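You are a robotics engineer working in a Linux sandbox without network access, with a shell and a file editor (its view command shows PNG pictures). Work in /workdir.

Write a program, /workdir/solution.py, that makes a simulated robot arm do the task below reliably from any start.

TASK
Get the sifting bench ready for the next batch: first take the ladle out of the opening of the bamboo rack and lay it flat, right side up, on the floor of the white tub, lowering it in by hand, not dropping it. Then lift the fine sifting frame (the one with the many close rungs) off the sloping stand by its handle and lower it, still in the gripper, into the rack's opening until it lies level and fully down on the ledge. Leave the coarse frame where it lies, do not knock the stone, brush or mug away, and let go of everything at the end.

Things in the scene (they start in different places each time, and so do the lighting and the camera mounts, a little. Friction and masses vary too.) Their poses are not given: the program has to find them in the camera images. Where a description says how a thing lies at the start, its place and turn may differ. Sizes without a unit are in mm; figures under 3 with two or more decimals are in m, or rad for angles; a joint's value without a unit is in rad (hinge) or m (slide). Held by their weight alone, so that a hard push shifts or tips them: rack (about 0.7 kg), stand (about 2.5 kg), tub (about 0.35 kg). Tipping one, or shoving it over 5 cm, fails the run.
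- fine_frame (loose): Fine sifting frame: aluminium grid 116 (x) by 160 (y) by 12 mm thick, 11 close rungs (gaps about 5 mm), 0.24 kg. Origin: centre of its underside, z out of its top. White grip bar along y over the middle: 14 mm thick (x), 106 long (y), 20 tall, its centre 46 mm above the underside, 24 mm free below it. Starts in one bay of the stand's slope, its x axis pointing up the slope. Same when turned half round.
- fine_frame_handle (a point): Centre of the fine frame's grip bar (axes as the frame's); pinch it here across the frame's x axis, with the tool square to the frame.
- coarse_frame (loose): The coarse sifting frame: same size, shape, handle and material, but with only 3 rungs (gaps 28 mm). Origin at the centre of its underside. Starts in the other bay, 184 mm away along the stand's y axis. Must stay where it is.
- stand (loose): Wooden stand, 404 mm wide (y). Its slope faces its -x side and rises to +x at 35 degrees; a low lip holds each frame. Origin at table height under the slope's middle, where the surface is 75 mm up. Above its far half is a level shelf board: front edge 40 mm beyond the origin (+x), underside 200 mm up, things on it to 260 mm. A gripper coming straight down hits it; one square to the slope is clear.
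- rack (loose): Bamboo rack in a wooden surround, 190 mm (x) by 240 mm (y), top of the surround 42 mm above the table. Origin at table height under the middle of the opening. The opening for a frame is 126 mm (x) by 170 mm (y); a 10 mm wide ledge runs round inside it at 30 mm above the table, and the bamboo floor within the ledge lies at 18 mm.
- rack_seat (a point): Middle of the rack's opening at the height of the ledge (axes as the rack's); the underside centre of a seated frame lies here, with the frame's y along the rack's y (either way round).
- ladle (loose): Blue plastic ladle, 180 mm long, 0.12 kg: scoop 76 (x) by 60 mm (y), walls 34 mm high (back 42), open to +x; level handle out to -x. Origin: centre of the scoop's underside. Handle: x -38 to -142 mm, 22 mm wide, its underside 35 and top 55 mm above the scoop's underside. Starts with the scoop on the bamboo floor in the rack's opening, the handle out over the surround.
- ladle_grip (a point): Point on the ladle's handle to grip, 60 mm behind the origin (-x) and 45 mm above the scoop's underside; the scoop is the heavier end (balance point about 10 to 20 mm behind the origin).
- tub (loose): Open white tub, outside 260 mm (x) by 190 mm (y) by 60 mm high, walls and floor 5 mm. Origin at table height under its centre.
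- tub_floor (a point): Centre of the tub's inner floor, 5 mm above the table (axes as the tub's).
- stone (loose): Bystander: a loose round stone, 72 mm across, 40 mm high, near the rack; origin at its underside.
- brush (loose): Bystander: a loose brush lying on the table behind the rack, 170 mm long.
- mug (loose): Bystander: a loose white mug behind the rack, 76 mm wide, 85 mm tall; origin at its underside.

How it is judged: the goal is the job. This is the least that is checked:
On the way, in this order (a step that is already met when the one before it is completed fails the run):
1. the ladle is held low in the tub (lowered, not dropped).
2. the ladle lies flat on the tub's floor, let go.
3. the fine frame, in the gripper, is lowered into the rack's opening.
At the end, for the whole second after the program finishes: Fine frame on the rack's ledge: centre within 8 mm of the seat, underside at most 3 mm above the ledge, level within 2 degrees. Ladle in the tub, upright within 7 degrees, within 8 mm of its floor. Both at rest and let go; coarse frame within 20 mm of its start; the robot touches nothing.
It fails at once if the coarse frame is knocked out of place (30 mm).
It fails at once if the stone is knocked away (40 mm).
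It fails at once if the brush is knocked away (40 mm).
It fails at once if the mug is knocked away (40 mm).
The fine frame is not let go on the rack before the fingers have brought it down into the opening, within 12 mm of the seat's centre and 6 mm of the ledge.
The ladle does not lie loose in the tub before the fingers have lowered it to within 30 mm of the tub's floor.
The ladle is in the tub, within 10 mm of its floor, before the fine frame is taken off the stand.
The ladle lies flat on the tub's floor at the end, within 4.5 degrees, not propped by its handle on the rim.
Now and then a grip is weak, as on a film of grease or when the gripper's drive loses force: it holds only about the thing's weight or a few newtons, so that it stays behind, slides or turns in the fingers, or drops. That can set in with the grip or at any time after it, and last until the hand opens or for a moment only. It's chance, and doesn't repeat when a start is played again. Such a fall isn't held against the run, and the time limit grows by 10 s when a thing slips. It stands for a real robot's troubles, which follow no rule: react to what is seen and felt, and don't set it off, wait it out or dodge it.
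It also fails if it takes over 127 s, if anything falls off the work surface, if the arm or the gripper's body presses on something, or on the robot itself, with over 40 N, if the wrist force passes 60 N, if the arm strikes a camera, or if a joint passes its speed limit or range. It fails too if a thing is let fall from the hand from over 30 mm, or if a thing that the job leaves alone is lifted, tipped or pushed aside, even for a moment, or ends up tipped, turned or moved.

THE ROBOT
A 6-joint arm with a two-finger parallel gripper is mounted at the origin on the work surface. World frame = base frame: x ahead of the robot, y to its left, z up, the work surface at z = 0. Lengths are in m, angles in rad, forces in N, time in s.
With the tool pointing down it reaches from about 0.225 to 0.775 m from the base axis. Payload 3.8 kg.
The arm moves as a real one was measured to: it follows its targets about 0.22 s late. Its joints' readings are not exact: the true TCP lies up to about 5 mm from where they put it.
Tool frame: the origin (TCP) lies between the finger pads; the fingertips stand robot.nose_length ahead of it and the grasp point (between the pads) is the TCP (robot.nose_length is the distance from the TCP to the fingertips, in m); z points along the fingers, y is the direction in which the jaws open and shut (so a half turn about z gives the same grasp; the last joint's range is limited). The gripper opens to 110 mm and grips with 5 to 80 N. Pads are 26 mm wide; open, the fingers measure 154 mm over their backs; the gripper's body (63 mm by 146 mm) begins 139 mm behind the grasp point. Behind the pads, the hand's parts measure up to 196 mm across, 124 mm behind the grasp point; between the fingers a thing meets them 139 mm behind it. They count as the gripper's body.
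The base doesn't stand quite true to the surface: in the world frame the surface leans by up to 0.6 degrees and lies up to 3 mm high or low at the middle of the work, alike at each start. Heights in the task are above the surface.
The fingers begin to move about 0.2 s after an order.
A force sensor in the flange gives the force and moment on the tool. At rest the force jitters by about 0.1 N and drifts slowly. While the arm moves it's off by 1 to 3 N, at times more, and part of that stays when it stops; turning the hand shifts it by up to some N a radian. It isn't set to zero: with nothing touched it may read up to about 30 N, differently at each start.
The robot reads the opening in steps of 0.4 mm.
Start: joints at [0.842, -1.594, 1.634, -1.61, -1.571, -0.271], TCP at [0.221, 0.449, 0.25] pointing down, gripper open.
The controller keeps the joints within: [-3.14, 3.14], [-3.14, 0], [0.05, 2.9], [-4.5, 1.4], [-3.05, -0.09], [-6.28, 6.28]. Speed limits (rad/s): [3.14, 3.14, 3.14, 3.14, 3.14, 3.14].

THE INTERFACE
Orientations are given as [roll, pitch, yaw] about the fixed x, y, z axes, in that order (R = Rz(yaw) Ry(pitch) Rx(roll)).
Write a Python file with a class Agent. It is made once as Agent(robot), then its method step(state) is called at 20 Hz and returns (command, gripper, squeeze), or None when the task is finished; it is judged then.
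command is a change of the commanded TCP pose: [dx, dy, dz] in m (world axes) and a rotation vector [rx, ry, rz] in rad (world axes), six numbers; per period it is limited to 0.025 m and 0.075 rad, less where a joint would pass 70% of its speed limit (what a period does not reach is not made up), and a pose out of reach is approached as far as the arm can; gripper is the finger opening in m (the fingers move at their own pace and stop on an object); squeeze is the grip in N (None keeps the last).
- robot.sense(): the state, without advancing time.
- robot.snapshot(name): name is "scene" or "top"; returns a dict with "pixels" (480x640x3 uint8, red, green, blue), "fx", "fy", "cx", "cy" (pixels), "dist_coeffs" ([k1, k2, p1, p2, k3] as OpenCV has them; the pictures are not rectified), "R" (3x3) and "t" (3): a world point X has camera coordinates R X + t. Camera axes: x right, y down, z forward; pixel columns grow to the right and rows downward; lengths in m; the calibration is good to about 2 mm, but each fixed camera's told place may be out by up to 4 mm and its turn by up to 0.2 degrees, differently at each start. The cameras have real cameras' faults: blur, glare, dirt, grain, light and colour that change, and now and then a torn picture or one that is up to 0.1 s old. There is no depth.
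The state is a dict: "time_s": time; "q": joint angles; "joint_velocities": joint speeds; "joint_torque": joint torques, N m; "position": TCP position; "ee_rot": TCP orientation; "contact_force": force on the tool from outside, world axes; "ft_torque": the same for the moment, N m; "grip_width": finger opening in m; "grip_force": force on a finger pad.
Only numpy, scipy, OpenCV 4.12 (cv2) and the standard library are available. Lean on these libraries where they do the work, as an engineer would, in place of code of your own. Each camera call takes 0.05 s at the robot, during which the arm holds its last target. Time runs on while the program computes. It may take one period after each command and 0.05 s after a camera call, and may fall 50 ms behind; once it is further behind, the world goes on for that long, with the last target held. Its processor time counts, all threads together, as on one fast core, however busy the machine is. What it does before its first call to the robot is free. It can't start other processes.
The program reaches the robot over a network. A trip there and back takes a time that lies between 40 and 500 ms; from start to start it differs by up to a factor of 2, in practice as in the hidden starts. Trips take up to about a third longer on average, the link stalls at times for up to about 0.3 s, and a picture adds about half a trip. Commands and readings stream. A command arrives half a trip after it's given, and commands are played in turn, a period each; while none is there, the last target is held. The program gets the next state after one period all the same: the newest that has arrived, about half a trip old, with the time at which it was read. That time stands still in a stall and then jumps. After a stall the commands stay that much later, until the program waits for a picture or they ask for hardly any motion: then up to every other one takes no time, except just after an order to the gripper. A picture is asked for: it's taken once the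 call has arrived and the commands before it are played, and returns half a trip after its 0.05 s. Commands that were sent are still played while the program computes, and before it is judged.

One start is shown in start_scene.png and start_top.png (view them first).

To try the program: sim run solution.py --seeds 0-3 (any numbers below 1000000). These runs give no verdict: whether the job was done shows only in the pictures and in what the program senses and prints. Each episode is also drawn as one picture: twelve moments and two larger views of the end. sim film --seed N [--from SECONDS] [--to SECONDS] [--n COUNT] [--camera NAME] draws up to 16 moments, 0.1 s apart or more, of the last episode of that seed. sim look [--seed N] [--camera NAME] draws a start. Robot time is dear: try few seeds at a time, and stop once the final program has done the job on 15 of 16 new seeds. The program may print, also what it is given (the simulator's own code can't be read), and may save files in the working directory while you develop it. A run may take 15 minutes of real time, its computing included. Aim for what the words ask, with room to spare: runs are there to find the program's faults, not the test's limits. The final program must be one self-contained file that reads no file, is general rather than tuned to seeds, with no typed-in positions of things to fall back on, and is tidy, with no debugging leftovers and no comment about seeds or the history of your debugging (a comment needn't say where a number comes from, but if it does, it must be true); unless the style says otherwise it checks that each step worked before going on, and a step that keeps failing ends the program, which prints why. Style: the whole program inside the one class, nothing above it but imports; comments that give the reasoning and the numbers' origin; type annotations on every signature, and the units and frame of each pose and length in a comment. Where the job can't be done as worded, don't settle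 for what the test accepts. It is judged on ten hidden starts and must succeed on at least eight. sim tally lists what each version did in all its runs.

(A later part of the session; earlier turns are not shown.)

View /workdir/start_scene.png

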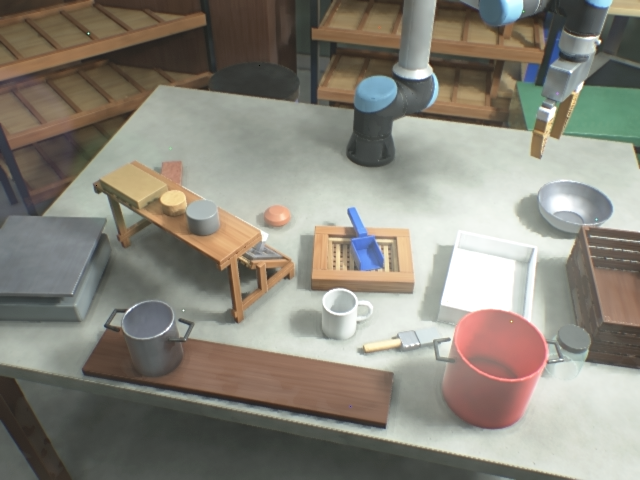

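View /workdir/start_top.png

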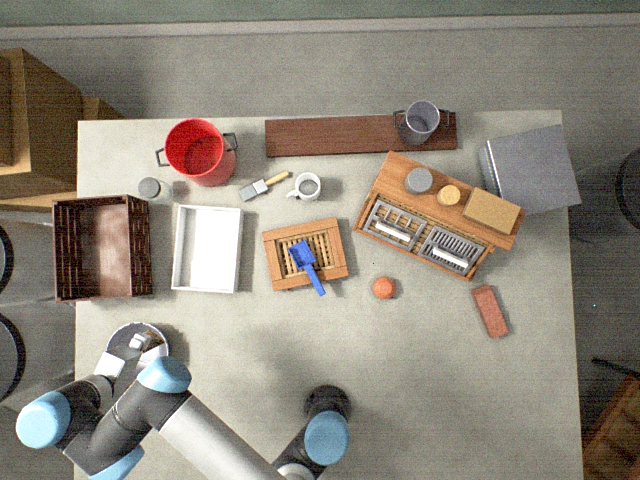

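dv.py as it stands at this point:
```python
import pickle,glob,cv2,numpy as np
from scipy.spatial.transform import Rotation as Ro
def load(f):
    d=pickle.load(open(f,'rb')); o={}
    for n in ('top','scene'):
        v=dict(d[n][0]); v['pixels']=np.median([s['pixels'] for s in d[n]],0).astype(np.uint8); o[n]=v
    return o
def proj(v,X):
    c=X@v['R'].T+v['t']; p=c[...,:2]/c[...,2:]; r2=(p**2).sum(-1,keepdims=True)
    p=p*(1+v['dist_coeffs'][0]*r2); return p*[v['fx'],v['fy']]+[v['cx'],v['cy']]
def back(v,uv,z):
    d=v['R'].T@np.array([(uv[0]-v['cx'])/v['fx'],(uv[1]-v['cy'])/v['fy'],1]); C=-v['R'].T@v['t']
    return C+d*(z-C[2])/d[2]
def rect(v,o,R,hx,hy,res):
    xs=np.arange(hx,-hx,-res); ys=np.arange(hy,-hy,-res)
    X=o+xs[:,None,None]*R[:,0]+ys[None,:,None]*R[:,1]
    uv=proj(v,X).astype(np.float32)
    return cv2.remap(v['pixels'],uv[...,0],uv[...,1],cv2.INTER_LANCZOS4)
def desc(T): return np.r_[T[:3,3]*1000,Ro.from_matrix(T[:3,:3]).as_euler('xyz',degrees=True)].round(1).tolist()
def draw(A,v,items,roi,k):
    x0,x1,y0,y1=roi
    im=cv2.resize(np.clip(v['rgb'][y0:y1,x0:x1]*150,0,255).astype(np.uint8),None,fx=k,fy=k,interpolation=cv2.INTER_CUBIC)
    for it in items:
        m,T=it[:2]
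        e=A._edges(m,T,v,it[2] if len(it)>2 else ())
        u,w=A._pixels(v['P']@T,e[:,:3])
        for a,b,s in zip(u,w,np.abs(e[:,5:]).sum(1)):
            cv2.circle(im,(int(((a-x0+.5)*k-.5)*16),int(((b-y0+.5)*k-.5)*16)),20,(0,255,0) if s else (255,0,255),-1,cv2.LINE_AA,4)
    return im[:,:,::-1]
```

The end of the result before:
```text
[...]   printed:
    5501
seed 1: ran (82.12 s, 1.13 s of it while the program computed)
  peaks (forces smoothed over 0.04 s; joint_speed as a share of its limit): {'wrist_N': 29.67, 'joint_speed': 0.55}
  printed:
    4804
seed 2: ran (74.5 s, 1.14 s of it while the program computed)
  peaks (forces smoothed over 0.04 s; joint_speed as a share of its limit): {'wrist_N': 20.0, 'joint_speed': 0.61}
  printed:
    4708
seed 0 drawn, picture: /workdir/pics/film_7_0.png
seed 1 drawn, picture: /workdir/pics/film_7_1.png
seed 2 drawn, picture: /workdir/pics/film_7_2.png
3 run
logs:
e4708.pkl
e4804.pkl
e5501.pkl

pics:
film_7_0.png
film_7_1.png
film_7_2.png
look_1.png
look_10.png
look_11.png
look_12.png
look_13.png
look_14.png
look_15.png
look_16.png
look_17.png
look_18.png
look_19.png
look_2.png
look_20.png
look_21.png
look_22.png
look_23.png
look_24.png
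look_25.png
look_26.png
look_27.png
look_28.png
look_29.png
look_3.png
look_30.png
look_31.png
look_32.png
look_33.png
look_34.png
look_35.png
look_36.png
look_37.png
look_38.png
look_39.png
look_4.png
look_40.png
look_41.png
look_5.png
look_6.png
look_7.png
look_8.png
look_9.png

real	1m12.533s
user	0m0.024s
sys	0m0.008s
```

```bash
cd /workdir; cat > t4.py <<'E'
from dv import *
import sys
np.set_printoptions(suppress=True,linewidth=200)
rows=[]
for f in sorted(glob.glob('logs/e*.pkl')):
    L=pickle.load(open(f,'rb'))
    S={t:d for t,d,_,_ in L['shots']}
    rows.append(np.hstack([cv2.resize(S[t][c][0]['pixels'][roi],None,fx=3.2,fy=3.2,interpolation=cv2.INTER_CUBIC) for t,c,roi in (('hover','top',np.s_[160:330,230:380]),('hover','scene',np.s_[140:310,290:440]),('end','top',np.s_[160:330,230:380]),('end','scene',np.s_[140:310,290:440]))]))
    if f.endswith('5501.pkl'):
        ims=[]
        for c,roi in (('top',np.s_[130:370,150:510]),('scene',np.s_[90:330,200:560])):
            ims.append([cv2.resize(S[t][c][0]['pixels'][roi],None,fx=1.4,fy=1.4) for t in ('aboveladle','lifted','abovetub','lowtub','released','aboveframe','atframe','level')])
        cv2.imwrite('b.png',np.vstack([np.hstack(ims[0][:4]),np.hstack(ims[1][:4]),np.hstack(ims[0][4:]),np.hstack(ims[1][4:])])[:,:,::-1])
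    print(f)
    last=None;k=0
    for tag,s,c,o,q in L['log']:
        if tag!=last: f0=s['contact_force'];m0=s['ft_torque'];k=0;last=tag
        k+=1
        if tag in('close','close2','lift2') and k%8==0 or tag in('lower','lower2') and k%10==0:
            print(tag,'%.2f'%s['time_s'],((s['position']-c[:3,3])*1000).round(1),'z %.1f'%(s['position'][2]*1000),(s['contact_force']-f0).round(1),(s['ft_torque']-m0).round(2),round(s['grip_width']*1000,1),round(s['grip_force'],1),q)
cv2.imwrite('a.png',np.vstack(rows)[:,:,::-1])
E
python3 t4.py
```

View /workdir/a.png

View /workdir/b.png

View /workdir/pics/film_7_0.png

```text
logs/e4708.pkl
close 12.03 [ 0. -0.  0.] z 69.0 [ 0.8 -0.7  0.5] [0.01 0.01 0.01] 60.1 0.0 20.0
close 12.37 [0. 0. 0.] z 69.0 [ 0.7 -0.7  0.4] [0.02 0.   0.01] 60.1 0.0 10
close 12.76 [ 0. -0.  0.] z 69.0 [ 0.7 -0.9  0.6] [0.01 0.01 0.01] 60.1 0.0 10
close 13.22 [-0. -0. -0.] z 69.0 [ 0.7 -0.4  0.4] [-0.01  0.02 -0.01] 21.5 9.6 10
close 13.60 [ 0. -0. -0.] z 69.0 [ 0.6 -0.5  0.4] [-0.01  0.03  0.01] 21.5 9.6 10
close 14.01 [ 0. -0. -0.] z 69.0 [ 0.7 -0.5  0.2] [-0.02  0.03 -0.01] 21.5 9.6 10
close 14.43 [-0. -0. -0.] z 69.0 [ 0.7 -0.4  0.1] [-0.02  0.03 -0.  ] 21.5 9.6 50
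close 14.82 [ 0. -0.  0.] z 69.0 [ 1.  -0.   0.4] [-0.    0.02  0.02] 20.0 49.2 50
lower 24.11 [-0.1 -0.  -0.2] z 67.8 [0.5 0.9 1.6] [-0.02  0.   -0.  ] 20.0 49.2 50
lower 24.55 [-0.1 -0.1 -0.2] z 67.8 [0.6 0.8 1.5] [-0.03  0.    0.01] 20.0 49.2 50
lower 25.06 [-0.1 -0.   1.3] z 67.8 [0.5 0.5 1.5] [-0.03  0.01  0.01] 20.0 49.2 50
lower 25.63 [-0.1 -0.1  2. ] z 67.0 [0.3 0.5 1.3] [-0.02  0.01  0.01] 20.0 49.2 50
lower 26.13 [-0.1 -0.1  2.1] z 65.6 [1.2 0.4 1.1] [-0.02  0.02  0.02] 20.0 49.2 50
lower 26.59 [-0.1 -0.1  2.2] z 64.2 [ 0.2 -0.3  0.4] [0.   0.   0.01] 20.0 49.2 50
lower 27.13 [-0.1 -0.   2.1] z 62.6 [ 0.3 -0.   0.7] [0.   0.01 0.01] 20.0 49.2 50
lower 27.64 [-0.1 -0.   2.1] z 61.1 [0.6 0.3 1.2] [-0.    0.01  0.02] 20.0 49.2 50
lower 28.12 [-0.1 -0.   2.1] z 59.6 [1.  1.  0.7] [-0.02  0.02  0.03] 20.0 49.2 50
lower 28.63 [-0.1 -0.   2.1] z 58.1 [1.4 0.5 0.9] [-0.02  0.02  0.03] 20.0 49.2 50
lower 29.12 [0.1 0.1 2. ] z 57.1 [-0.9 -0.4  8.6] [-0.28  0.56 -0.  ] 20.0 49.2 50
lower 29.61 [0.5 0.4 1.6] z 56.7 [-4.9 -1.2 20. ] [-0.66  1.43 -0.06] 20.0 49.3 50
lower 30.15 [0.5 0.4 1.6] z 56.7 [-5.6 -1.6 21.5] [-0.78  1.65 -0.05] 20.0 49.3 50
close2 42.77 [0. 0. 0.] z 114.3 [ 0.2 -0.2 -0.3] [ 0.01  0.01 -0.02] 60.1 0.0 50
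close2 43.13 [ 0.  0. -0.] z 114.3 [ 0.1 -0.1 -0.1] [0.02 0.01 0.01] 60.1 0.0 5
close2 43.49 [ 0. -0.  0.] z 114.3 [ 0.1 -0.  -0.1] [ 0.01  0.   -0.  ] 60.1 0.0 5
close2 43.80 [-0.1  0.1 -0.2] z 114.1 [-0.6  0.4 -0.5] [ 0.22  0.31 -0.01] 13.6 5.0 5
close2 44.37 [-0.1  0.1 -0.2] z 114.1 [-0.4  0.4 -0.5] [ 0.21  0.31 -0.01] 13.6 5.0 5
close2 44.75 [-0.1  0.1 -0.2] z 114.1 [-0.6  0.4 -0.4] [ 0.24  0.32 -0.01] 13.6 5.0 5
close2 45.10 [-0.1  0.1 -0.2] z 114.1 [-0.6  0.5 -0.4] [ 0.24  0.32 -0.01] 13.6 5.0 5
close2 45.49 [-0.1  0.1 -0.2] z 114.1 [-0.4  0.4 -0.4] [ 0.25  0.32 -0.  ] 13.6 5.0 15
close2 45.97 [-0.1  0.1 -0.2] z 114.1 [-0.6  0.3 -0.2] [ 0.22  0.31 -0.02] 12.9 15.0 15
close2 46.35 [-0.1  0.1 -0.2] z 114.1 [-0.6  0.4 -0.5] [ 0.23  0.32 -0.02] 12.9 15.0 15
lift2 46.74 [ 3.9 -2.5 -7. ] z 114.1 [-0.1  0.1 -0.1] [ 0.01 -0.01  0.01] 12.9 15.0 15
lift2 47.16 [ 11.4  -7.3 -20.2] z 115.6 [-0. -1. -3.] [0.1  0.13 0.01] 12.9 15.0 50
lift2 47.57 [ 23.7 -15.3 -41.2] z 122.3 [ 0.9 -0.6 -2.7] [0.11 0.12 0.01] 11.7 49.9 50
lift2 47.97 [ 49.8 -32.4  -7.4] z 148.3 [ 1.3 -0.7 -2.1] [0.1  0.15 0.02] 11.7 49.9 50
lift2 48.34 [ 75.6 -49.3  12.4] z 160.4 [ 1.4 -0.5 -2. ] [-0.   -0.03  0.  ] 11.7 49.9 50
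lift2 48.73 [ 28.5 -18.9   2.5] z 150.5 [ 0.7  0.  -2. ] [-0.54 -0.8  -0.02] 11.7 49.9 50
lower2 57.79 [-0.2  0.  -0.2] z 101.8 [-0.2  0.2  0.6] [-0.01 -0.01  0.01] 11.7 49.9 50
lower2 58.33 [-0.2  0.  -0.2] z 101.8 [-0.3  0.3  0.6] [-0.   -0.01  0.  ] 11.7 49.9 50
lower2 58.81 [-0.2  0.   1.3] z 101.8 [-0.5  0.3  0.8] [ 0.   -0.01  0.01] 11.7 49.9 50
lower2 59.31 [-0.2  0.   1.9] z 100.9 [-0.3  0.7  1.1] [-0.01 -0.02  0.01] 11.7 49.9 50
lower2 59.78 [-0.2  0.   2. ] z 99.5 [ 0.4 -0.1  0.6] [-0.01 -0.01  0.  ] 11.7 49.9 50
lower2 60.34 [-0.2  0.   1.8] z 97.8 [-0.9 -0.3  0.6] [ 0.01 -0.02 -0.01] 11.7 49.9 50
lower2 60.77 [-0.2  0.   2.1] z 96.6 [ 0.  -0.1  0.2] [-0.01 -0.    0.01] 11.7 49.9 50
lower2 61.33 [-0.2  0.   1.9] z 94.9 [ 0.4 -0.5  0.7] [0.01 0.   0.  ] 11.7 49.9 50
lower2 61.79 [-0.2  0.   2. ] z 93.5 [-0.7 -0.1  0.6] [-0. -0. -0.] 11.7 49.9 50
lower2 62.30 [-0.2  0.   2. ] z 92.0 [-0.3  0.5  0.4] [-0.02 -0.02  0.01] 11.7 49.9 50
lower2 62.79 [-0.2  0.   2. ] z 90.5 [-0.3 -0.6  0.2] [-0.01 -0.01 -0.02] 11.7 49.9 50
lower2 63.33 [-0. -0.  2.] z 89.0 [0.1 0.5 3.2] [-0.09  0.06  0.  ] 11.7 49.9 50
lower2 63.80 [ 0.2 -0.   1.3] z 88.0 [-1.5 -0.3  8.6] [-0.07  0.25 -0.03] 11.7 50.1 50
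lower2 64.33 [ 0.4 -0.   0.6] z 87.3 [-2.9  0.2 11.4] [-0.01  0.39 -0.02] 11.7 50.2 50
lower2 64.80 [ 0.4 -0.   0.6] z 87.3 [-2.9 -0.2 11.8] [-0.03  0.42 -0.03] 11.7 50.2 50
lower2 65.33 [ 0.4 -0.   0.6] z 87.3 [-2.9  0.  11.7] [-0.03  0.43 -0.01] 11.7 50.2 50
logs/e4804.pkl
close 13.86 [-0.  0. -0.] z 69.0 [-0.2  0.2  0.6] [0.01 0.01 0.01] 60.1 0.0 20.0
close 14.27 [ 0. -0.  0.] z 69.0 [-0.2  0.1  0.6] [-0.01  0.02  0.01] 60.1 0.0 10
close 14.65 [-0.  0. -0.] z 69.0 [-0.3 -0.1  0.7] [-0.01  0.02 -0.01] 60.1 0.0 10
close 15.03 [0. 0. 0.] z 69.0 [-0.4  0.6  0.5] [ 0.05  0.   -0.02] 21.2 9.7 10
close 15.45 [0. 0. 0.] z 69.0 [-0.3  0.4  0.3] [ 0.05  0.02 -0.02] 21.2 9.7 10
close 15.85 [0. 0. 0.] z 69.0 [-0.4  0.7  0.4] [ 0.04  0.01 -0.02] 21.2 9.7 10
close 16.21 [0. 0. 0.] z 69.0 [-0.5  0.4  0.2] [ 0.03 -0.   -0.02] 21.2 9.7 50
close 16.66 [-0.  0.  0.] z 69.0 [-0.6  0.4  0.1] [0.09 0.08 0.01] 20.0 49.2 50
lower 27.43 [-0.1 -0.1 -0.2] z 67.8 [-0.1 -0.  -0. ] [-0.01 -0.01 -0.02] 20.0 49.2 50
lower 27.93 [-0.1 -0.1 -0.1] z 67.9 [-0.   0.1  0.1] [ 0.   -0.   -0.01] 20.0 49.2 50
lower 28.33 [-0.1 -0.1  1.3] z 67.8 [ 0.1 -0.1 -0.1] [ 0.   -0.01 -0.  ] 20.0 49.2 50
lower 28.90 [-0.1 -0.1  2.3] z 67.3 [-0.   0.4 -0.4] [-0.01 -0.01 -0.01] 20.0 49.2 50
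lower 29.39 [-0.1 -0.1  2.4] z 65.9 [-0.4  0.3  0.1] [ 0.    0.01 -0.  ] 20.0 49.2 50
lower 29.88 [-0.1 -0.1  2.6] z 64.6 [-0.6 -0.3 -0.2] [-0.02  0.    0.  ] 20.0 49.2 50
lower 30.45 [-0.1 -0.1  2.3] z 62.8 [-0.   0.9 -0.1] [ 0.01 -0.   -0.01] 20.0 49.2 50
lower 30.83 [-0.1 -0.1  2.7] z 61.7 [-0.   0.3  0.3] [ 0.    0.01 -0.01] 20.0 49.2 50
lower 31.45 [-0.1 -0.1  2.3] z 59.8 [-0.9 -0.6  0.3] [-0.01  0.01  0.01] 20.0 49.2 50
lower 31.94 [-0.1 -0.1  2.4] z 58.4 [-1.2  0.3  0. ] [-0.    0.01 -0.01] 20.0 49.2 50
lower 32.45 [0.3 0.2 2. ] z 57.7 [-5.3 -1.5 14.7] [-0.67  1.19 -0.05] 20.0 49.2 50
lower 32.92 [0.5 0.4 1.5] z 57.2 [-8.5 -3.  24.5] [-1.07  2.1  -0.08] 20.0 49.3 50
lower 33.45 [0.5 0.4 1.5] z 57.2 [-8.9 -3.4 25.3] [-1.12  2.27 -0.09] 20.0 49.3 50
close2 46.36 [-0. -0.  0.] z 114.3 [ 0.5 -0.5 -0.3] [0.01 0.   0.01] 60.1 0.0 50
close2 46.77 [ 0.  0. -0.] z 114.3 [ 0.5 -0.5 -0.2] [ 0.01 -0.01  0.01] 60.1 0.0 5
close2 47.13 [0. 0. 0.] z 114.3 [ 0.3 -0.5 -0.2] [ 0.   -0.01  0.01] 60.1 0.0 5
close2 47.54 [ 0.2 -0.1  0.2] z 114.6 [ 2.1 -0.7  0.3] [-0.16 -0.61  0.01] 13.6 5.0 5
close2 47.91 [ 0.2 -0.1  0.3] z 114.6 [ 2.2 -0.8  0. ] [-0.15 -0.63  0.02] 13.6 5.0 5
close2 48.25 [ 0.2 -0.1  0.2] z 114.6 [ 2.3 -0.8  0.3] [-0.16 -0.6   0.02] 13.6 5.0 5
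close2 48.73 [ 0.2 -0.1  0.3] z 114.6 [ 2.3 -0.8  0.3] [-0.16 -0.62  0.02] 13.6 5.0 5
close2 49.15 [ 0.2 -0.1  0.3] z 114.6 [ 2.2 -0.8  0.2] [-0.16 -0.62  0.01] 13.6 5.0 15
close2 49.56 [ 0.2 -0.1  0.2] z 114.6 [ 2.4 -0.8  0.3] [-0.14 -0.6   0.01] 12.9 15.0 15
close2 49.92 [ 0.2 -0.1  0.3] z 114.6 [ 2.5 -1.   0.3] [-0.14 -0.6   0.02] 12.9 15.0 15
lift2 50.32 [ 5.1 -1.6 -7.2] z 114.6 [-0.1  0.1 -0.1] [-0.01  0.   -0.  ] 12.9 15.0 15
lift2 50.76 [ 17.   -5.4 -25.5] z 115.0 [ 0.3 -0.7 -2.5] [ 0.02  0.44 -0.06] 12.9 15.0 50
lift2 51.13 [ 29.2  -9.2 -42.5] z 120.9 [ 0.2  0.7 -3.4] [ 0.19  0.45 -0.05] 11.7 50.0 50
lift2 51.52 [ 72.1 -22.9 -15.9] z 138.3 [-1.6  0.1 -4. ] [ 0.36  1.1  -0.  ] 11.7 50.0 50
lift2 51.95 [ 90.2 -28.5  12.7] z 160.7 [-1.9  0.3 -3.9] [ 0.32  0.98 -0.  ] 11.7 50.0 50
lift2 52.36 [ 39.7 -12.9   3.8] z 151.8 [ 0.9  1.6 -4. ] [ 0.   -0.02  0.05] 11.7 50.0 50
lower2 61.98 [-0.2  0.  -0.2] z 101.8 [ 0.  -0.1 -0.4] [ 0.01 -0.02  0.01] 11.7 50.0 50
lower2 62.42 [-0.2  0.  -0.2] z 101.8 [ 0.1 -0.3 -0.3] [ 0.  0. -0.] 11.7 50.0 50
lower2 62.96 [-0.2  0.   1.3] z 101.8 [ 0.1 -0.5 -0.5] [ 0.   -0.01  0.01] 11.7 50.0 50
lower2 63.46 [-0.2  0.   2.1] z 101.1 [ 0.5 -0.2 -0.3] [ 0.01 -0.02  0.  ] 11.7 50.0 50
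lower2 63.98 [-0.2  0.   2.2] z 99.7 [ 0.1 -0.   0. ] [-0.   -0.02  0.02] 11.7 50.0 50
lower2 64.44 [-0.2  0.   2.3] z 98.3 [ 0.4 -0.6  1.3] [-0.02 -0.    0.01] 11.7 50.0 50
lower2 64.97 [-0.2  0.   2.2] z 96.7 [0.6 0.  0.8] [-0.01 -0.01  0.01] 11.7 50.0 50
lower2 65.47 [-0.2  0.   2.2] z 95.2 [0.2 0.4 0.3] [ 0.01 -0.01 -0.  ] 11.7 50.0 50
lower2 65.97 [-0.2  0.   2.2] z 93.7 [-0.  -0.7  0.2] [-0.01  0.    0.01] 11.7 50.0 50
lower2 66.46 [-0.2  0.   2.2] z 92.2 [-0.3 -0.4  0.2] [0. 0. 0.] 11.7 50.0 50
lower2 66.97 [-0.2  0.   2.2] z 90.7 [-0.4 -0.6  0.1] [ 0.01 -0.01 -0.01] 11.7 50.0 50
lower2 67.47 [-0.2  0.   2.2] z 89.2 [-0.1 -0.8  0.1] [-0.01 -0.    0.01] 11.7 50.0 50
lower2 67.98 [-0.2  0.   2.2] z 87.7 [ 0.5 -0.2  0.4] [-0.03 -0.01  0.01] 11.7 50.0 50
lower2 68.47 [-0.2  0.   2.2] z 86.2 [ 0.7 -0.2  0.2] [-0.   -0.01  0.01] 11.7 50.0 50
lower2 68.96 [-0.2  0.   2.3] z 84.8 [-0.4 -0.6  0.4] [ 0.01 -0.   -0.01] 11.7 50.0 50
lower2 69.47 [-0.2  0.   2.2] z 83.2 [-0.1 -0.7  1. ] [-0.01 -0.01  0.02] 11.7 50.0 50
lower2 69.94 [0.  0.  2.2] z 82.0 [0.1 0.4 3.9] [ 0.05  0.08 -0.03] 11.7 50.0 50
lower2 70.47 [ 0.5 -0.   1.6] z 81.4 [-6.1  0.3 23.6] [ 0.12  2.19 -0.03] 11.7 50.1 50
lower2 70.86 [ 0.7 -0.   1.5] z 81.3 [-8.8  0.2 30.7] [ 0.11  3.07 -0.03] 11.7 50.1 50
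lower2 71.45 [ 0.8 -0.1  1.5] z 81.3 [-7.5  0.3 29.6] [ 0.1   2.64 -0.05] 11.7 50.1 50
logs/e5501.pkl
close 11.33 [-0.  0.  0.] z 69.0 [0.9 0.2 0.4] [ 0.01 -0.02 -0.  ] 60.1 0.0 20.0
close 11.74 [0. 0. 0.] z 69.0 [0.9 0.3 0.4] [ 0.01 -0.02 -0.  ] 60.1 0.0 10
close 12.12 [ 0. -0.  0.] z 69.0 [ 0.6 -4.9  1.5] [-1.38  0.2  -0.03] 27.6 1.1 10
close 12.52 [0. 0. 0.] z 69.0 [ 1.   0.2 -0.5] [ 0.07 -0.01  0.01] 21.2 9.8 10
close 12.90 [-0.  0. -0.] z 69.0 [ 1.   0.4 -0.2] [ 0.08 -0.01 -0.  ] 21.2 9.8 10
close 13.29 [-0.  0. -0.] z 69.0 [ 0.9  0.3 -0.2] [ 0.07 -0.    0.  ] 21.2 9.8 10
close 13.72 [-0.  0.  0.] z 69.0 [ 0.7  0.1 -0.2] [ 0.08 -0.    0.01] 21.2 9.8 50
close 14.10 [0. 0. 0.] z 69.0 [0.5 0.7 0. ] [0.09 0.01 0.  ] 19.7 49.6 50
lower 23.51 [-0.1 -0.1 -0.1] z 67.9 [-0.8 -0.1  0.2] [0.01 0.02 0.  ] 19.7 49.6 50
lower 24.03 [-0.1 -0.1 -0.2] z 67.8 [-0.9 -0.4 -0. ] [-0.    0.01 -0.  ] 19.7 49.6 50
lower 24.50 [-0.1 -0.1  1.4] z 67.9 [-0.8 -0.4 -0. ] [-0.    0.02 -0.  ] 19.7 49.6 50
lower 25.06 [-0.1 -0.   1.8] z 66.8 [-0.9 -0.6  0. ] [-0.01  0.02 -0.01] 19.7 49.6 50
lower 25.55 [-0.1 -0.   1.8] z 65.3 [-0.9 -0.7  0.4] [-0.    0.02 -0.  ] 19.7 49.6 50
lower 26.03 [-0.1 -0.   1.9] z 63.9 [-0.6 -0.4  1.3] [-0.01  0.02 -0.01] 19.7 49.6 50
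lower 26.56 [-0.1 -0.   2. ] z 62.5 [-1.  -0.5  0.1] [-0.04  0.03 -0.01] 19.7 49.6 50
lower 26.92 [-0.1 -0.   2.5] z 61.5 [-1.  -1.2 -0.2] [-0.04  0.03  0.  ] 19.7 49.6 50
lower 27.55 [-0.1 -0.1  2.1] z 59.6 [-0.6 -0.1  0.2] [0.   0.01 0.01] 19.7 49.6 50
lower 28.03 [-0.1 -0.   2.2] z 58.2 [-1.8 -0.3  2.1] [-0.08  0.09 -0.02] 19.7 49.6 50
lower 28.42 [0.2 0.2 1.9] z 57.9 [-4.3 -1.6 13.4] [-0.68  0.93 -0.06] 19.7 49.7 50
lower 29.05 [0.5 0.5 1.6] z 57.6 [-6.2 -2.2 21.3] [-0.96  1.57 -0.08] 19.7 49.7 50
lower 29.55 [0.5 0.5 1.5] z 57.5 [-6.1 -2.4 21.3] [-0.97  1.6  -0.07] 19.7 49.7 50
close2 41.73 [-0.  0.  0.] z 114.3 [-0.6  0.9  0.6] [ 0.02 -0.    0.02] 60.1 0.0 50
close2 42.12 [ 0. -0.  0.] z 114.3 [-0.3  1.   0.7] [ 0.01 -0.01  0.01] 60.1 0.0 5
close2 42.52 [0. 0. 0.] z 114.3 [-0.4  1.   0.7] [0.01 0.01 0.02] 34.0 0.0 5
close2 42.85 [-0.1  0.1 -0.2] z 114.1 [-0.9  0.5 -0.8] [ 0.17  0.39 -0.02] 13.6 5.0 5
close2 43.29 [-0.1  0.1 -0.2] z 114.1 [-0.9  0.6 -0.8] [ 0.18  0.41 -0.02] 13.6 5.0 5
close2 43.71 [-0.1  0.1 -0.2] z 114.1 [-0.8  0.6 -0.9] [ 0.19  0.4  -0.  ] 13.6 5.0 5
close2 44.12 [-0.1  0.1 -0.2] z 114.1 [-0.9  0.5 -0.8] [ 0.17  0.4  -0.01] 13.6 5.0 5
close2 44.53 [-0.1  0.1 -0.2] z 114.1 [-0.8  0.7 -0.8] [0.19 0.39 0.  ] 13.6 5.0 15
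close2 44.90 [-0.1  0.1 -0.2] z 114.1 [-1.1  0.6 -0.8] [ 0.2   0.42 -0.01] 12.9 15.0 15
close2 45.32 [-0.1  0.1 -0.2] z 114.1 [-1.   0.7 -1.1] [ 0.2   0.42 -0.01] 12.9 15.0 15
lift2 45.73 [ 4.2 -1.9 -7. ] z 114.1 [ 0.1 -0.  -0.1] [ 0.02 -0.   -0.01] 12.9 15.0 15
lift2 46.12 [ 12.3  -5.5 -20.1] z 115.6 [ 0.9 -0.8 -2.2] [ 0.07  0.13 -0.  ] 12.9 15.0 50
lift2 46.52 [ 25.7 -11.6 -41.2] z 122.2 [ 1.9 -0.7 -3.5] [0.08 0.15 0.01] 11.7 49.9 50
lift2 46.90 [ 55.3 -25.2  -9.6] z 146.2 [ 1.1 -0.3 -2.2] [ 0.07  0.14 -0.  ] 11.7 49.9 50
lift2 47.31 [ 81.3 -37.2  12.2] z 160.2 [ 2.1 -0.5 -1.7] [-0.03 -0.16 -0.02] 11.7 49.9 50
lift2 47.73 [ 23.7 -11.    1.5] z 149.5 [ 0.4 -0.3 -1.5] [-0.52 -1.59 -0.24] 11.7 49.9 50
lower2 56.17 [-0.2  0.  -0.3] z 101.7 [-0.3  0.2  1.6] [-0.01 -0.    0.  ] 11.7 49.9 50
lower2 56.64 [-0.2  0.  -0.3] z 101.7 [-0.1  0.   1.7] [-0.    0.01  0.01] 11.7 49.9 50
lower2 57.20 [-0.2  0.   1.2] z 101.7 [-0.3  0.   1.9] [-0.01  0.01  0.02] 11.7 49.9 50
lower2 57.68 [-0.2  0.   1.5] z 100.5 [-0.4 -0.1  1.4] [-0.01  0.02 -0.  ] 11.7 49.9 50
lower2 58.20 [-0.2  0.   1.5] z 99.0 [-0.6  0.4  1.4] [0.01 0.02 0.01] 11.7 49.9 50
lower2 58.66 [-0.2  0.   1.6] z 97.6 [-0.2  0.8  1.4] [0.   0.   0.01] 11.7 49.9 50
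lower2 59.18 [-0.2  0.   1.6] z 96.1 [-0.4  0.6  0.9] [0.01 0.01 0.01] 11.7 49.9 50
lower2 59.65 [-0.2  0.1  1.7] z 94.7 [-0.   0.6  1.3] [0.01 0.01 0.02] 11.7 49.9 50
lower2 60.19 [-0.2  0.   1.6] z 93.1 [0.5 0.4 0.8] [ 0.02 -0.02  0.01] 11.7 49.9 50
lower2 60.68 [-0.2  0.   1.6] z 91.6 [-0.1 -0.2  1.3] [-0.02  0.   -0.01] 11.7 49.9 50
lower2 61.19 [-0.2  0.   1.6] z 90.1 [ 0.2 -0.3  1. ] [-0.    0.    0.01] 11.7 49.9 50
lower2 61.68 [-0.2  0.   1.6] z 88.6 [-0.5  0.6  0.5] [0.01 0.05 0.  ] 11.7 49.9 50
lower2 62.19 [-0.2  0.   1.6] z 87.1 [-0.4  0.7  1.1] [0.02 0.06 0.  ] 11.7 49.9 50
lower2 62.70 [-0.2  0.   1.6] z 85.6 [-0.7  0.   1.3] [ 0.01  0.1  -0.02] 11.7 49.9 50
lower2 63.19 [-0.2  0.   1.6] z 84.1 [-0.4  0.4  1.9] [ 0.01  0.09 -0.01] 11.7 49.9 50
lower2 63.65 [-0.3  0.   1.8] z 82.8 [-0.6 -0.2  1.3] [ 0.01  0.13 -0.01] 11.7 49.9 50
lower2 64.15 [-0.2  0.   1.8] z 81.3 [-0.9  0.1  1.6] [ 0.01  0.14 -0.03] 11.7 49.9 50
lower2 64.67 [-0.3  0.1  1.7] z 79.7 [-1.   0.2  1.8] [ 0.03  0.15 -0.03] 11.7 49.9 50
lower2 65.19 [-0.3  0.1  1.8] z 78.3 [-2.1  1.1  4. ] [ 0.12  0.61 -0.07] 11.7 49.9 50
lower2 65.57 [0.  0.1 1.5] z 78.0 [-8.2  1.2 20. ] [ 0.12  2.68 -0.05] 11.7 50.0 50
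lower2 66.19 [0.3 0.  1.4] z 77.9 [-10.3   0.5  28.2] [ 0.08  3.54 -0.05] 11.7 50.0 50
lower2 66.69 [0.3 0.  1.4] z 77.9 [-10.3   0.4  28.5] [ 0.1   3.54 -0.06] 11.7 50.0 50
lower2 67.17 [0.3 0.  1.4] z 77.9 [-10.5   0.5  28.3] [ 0.11  3.54 -0.06] 11.7 50.0 50
```

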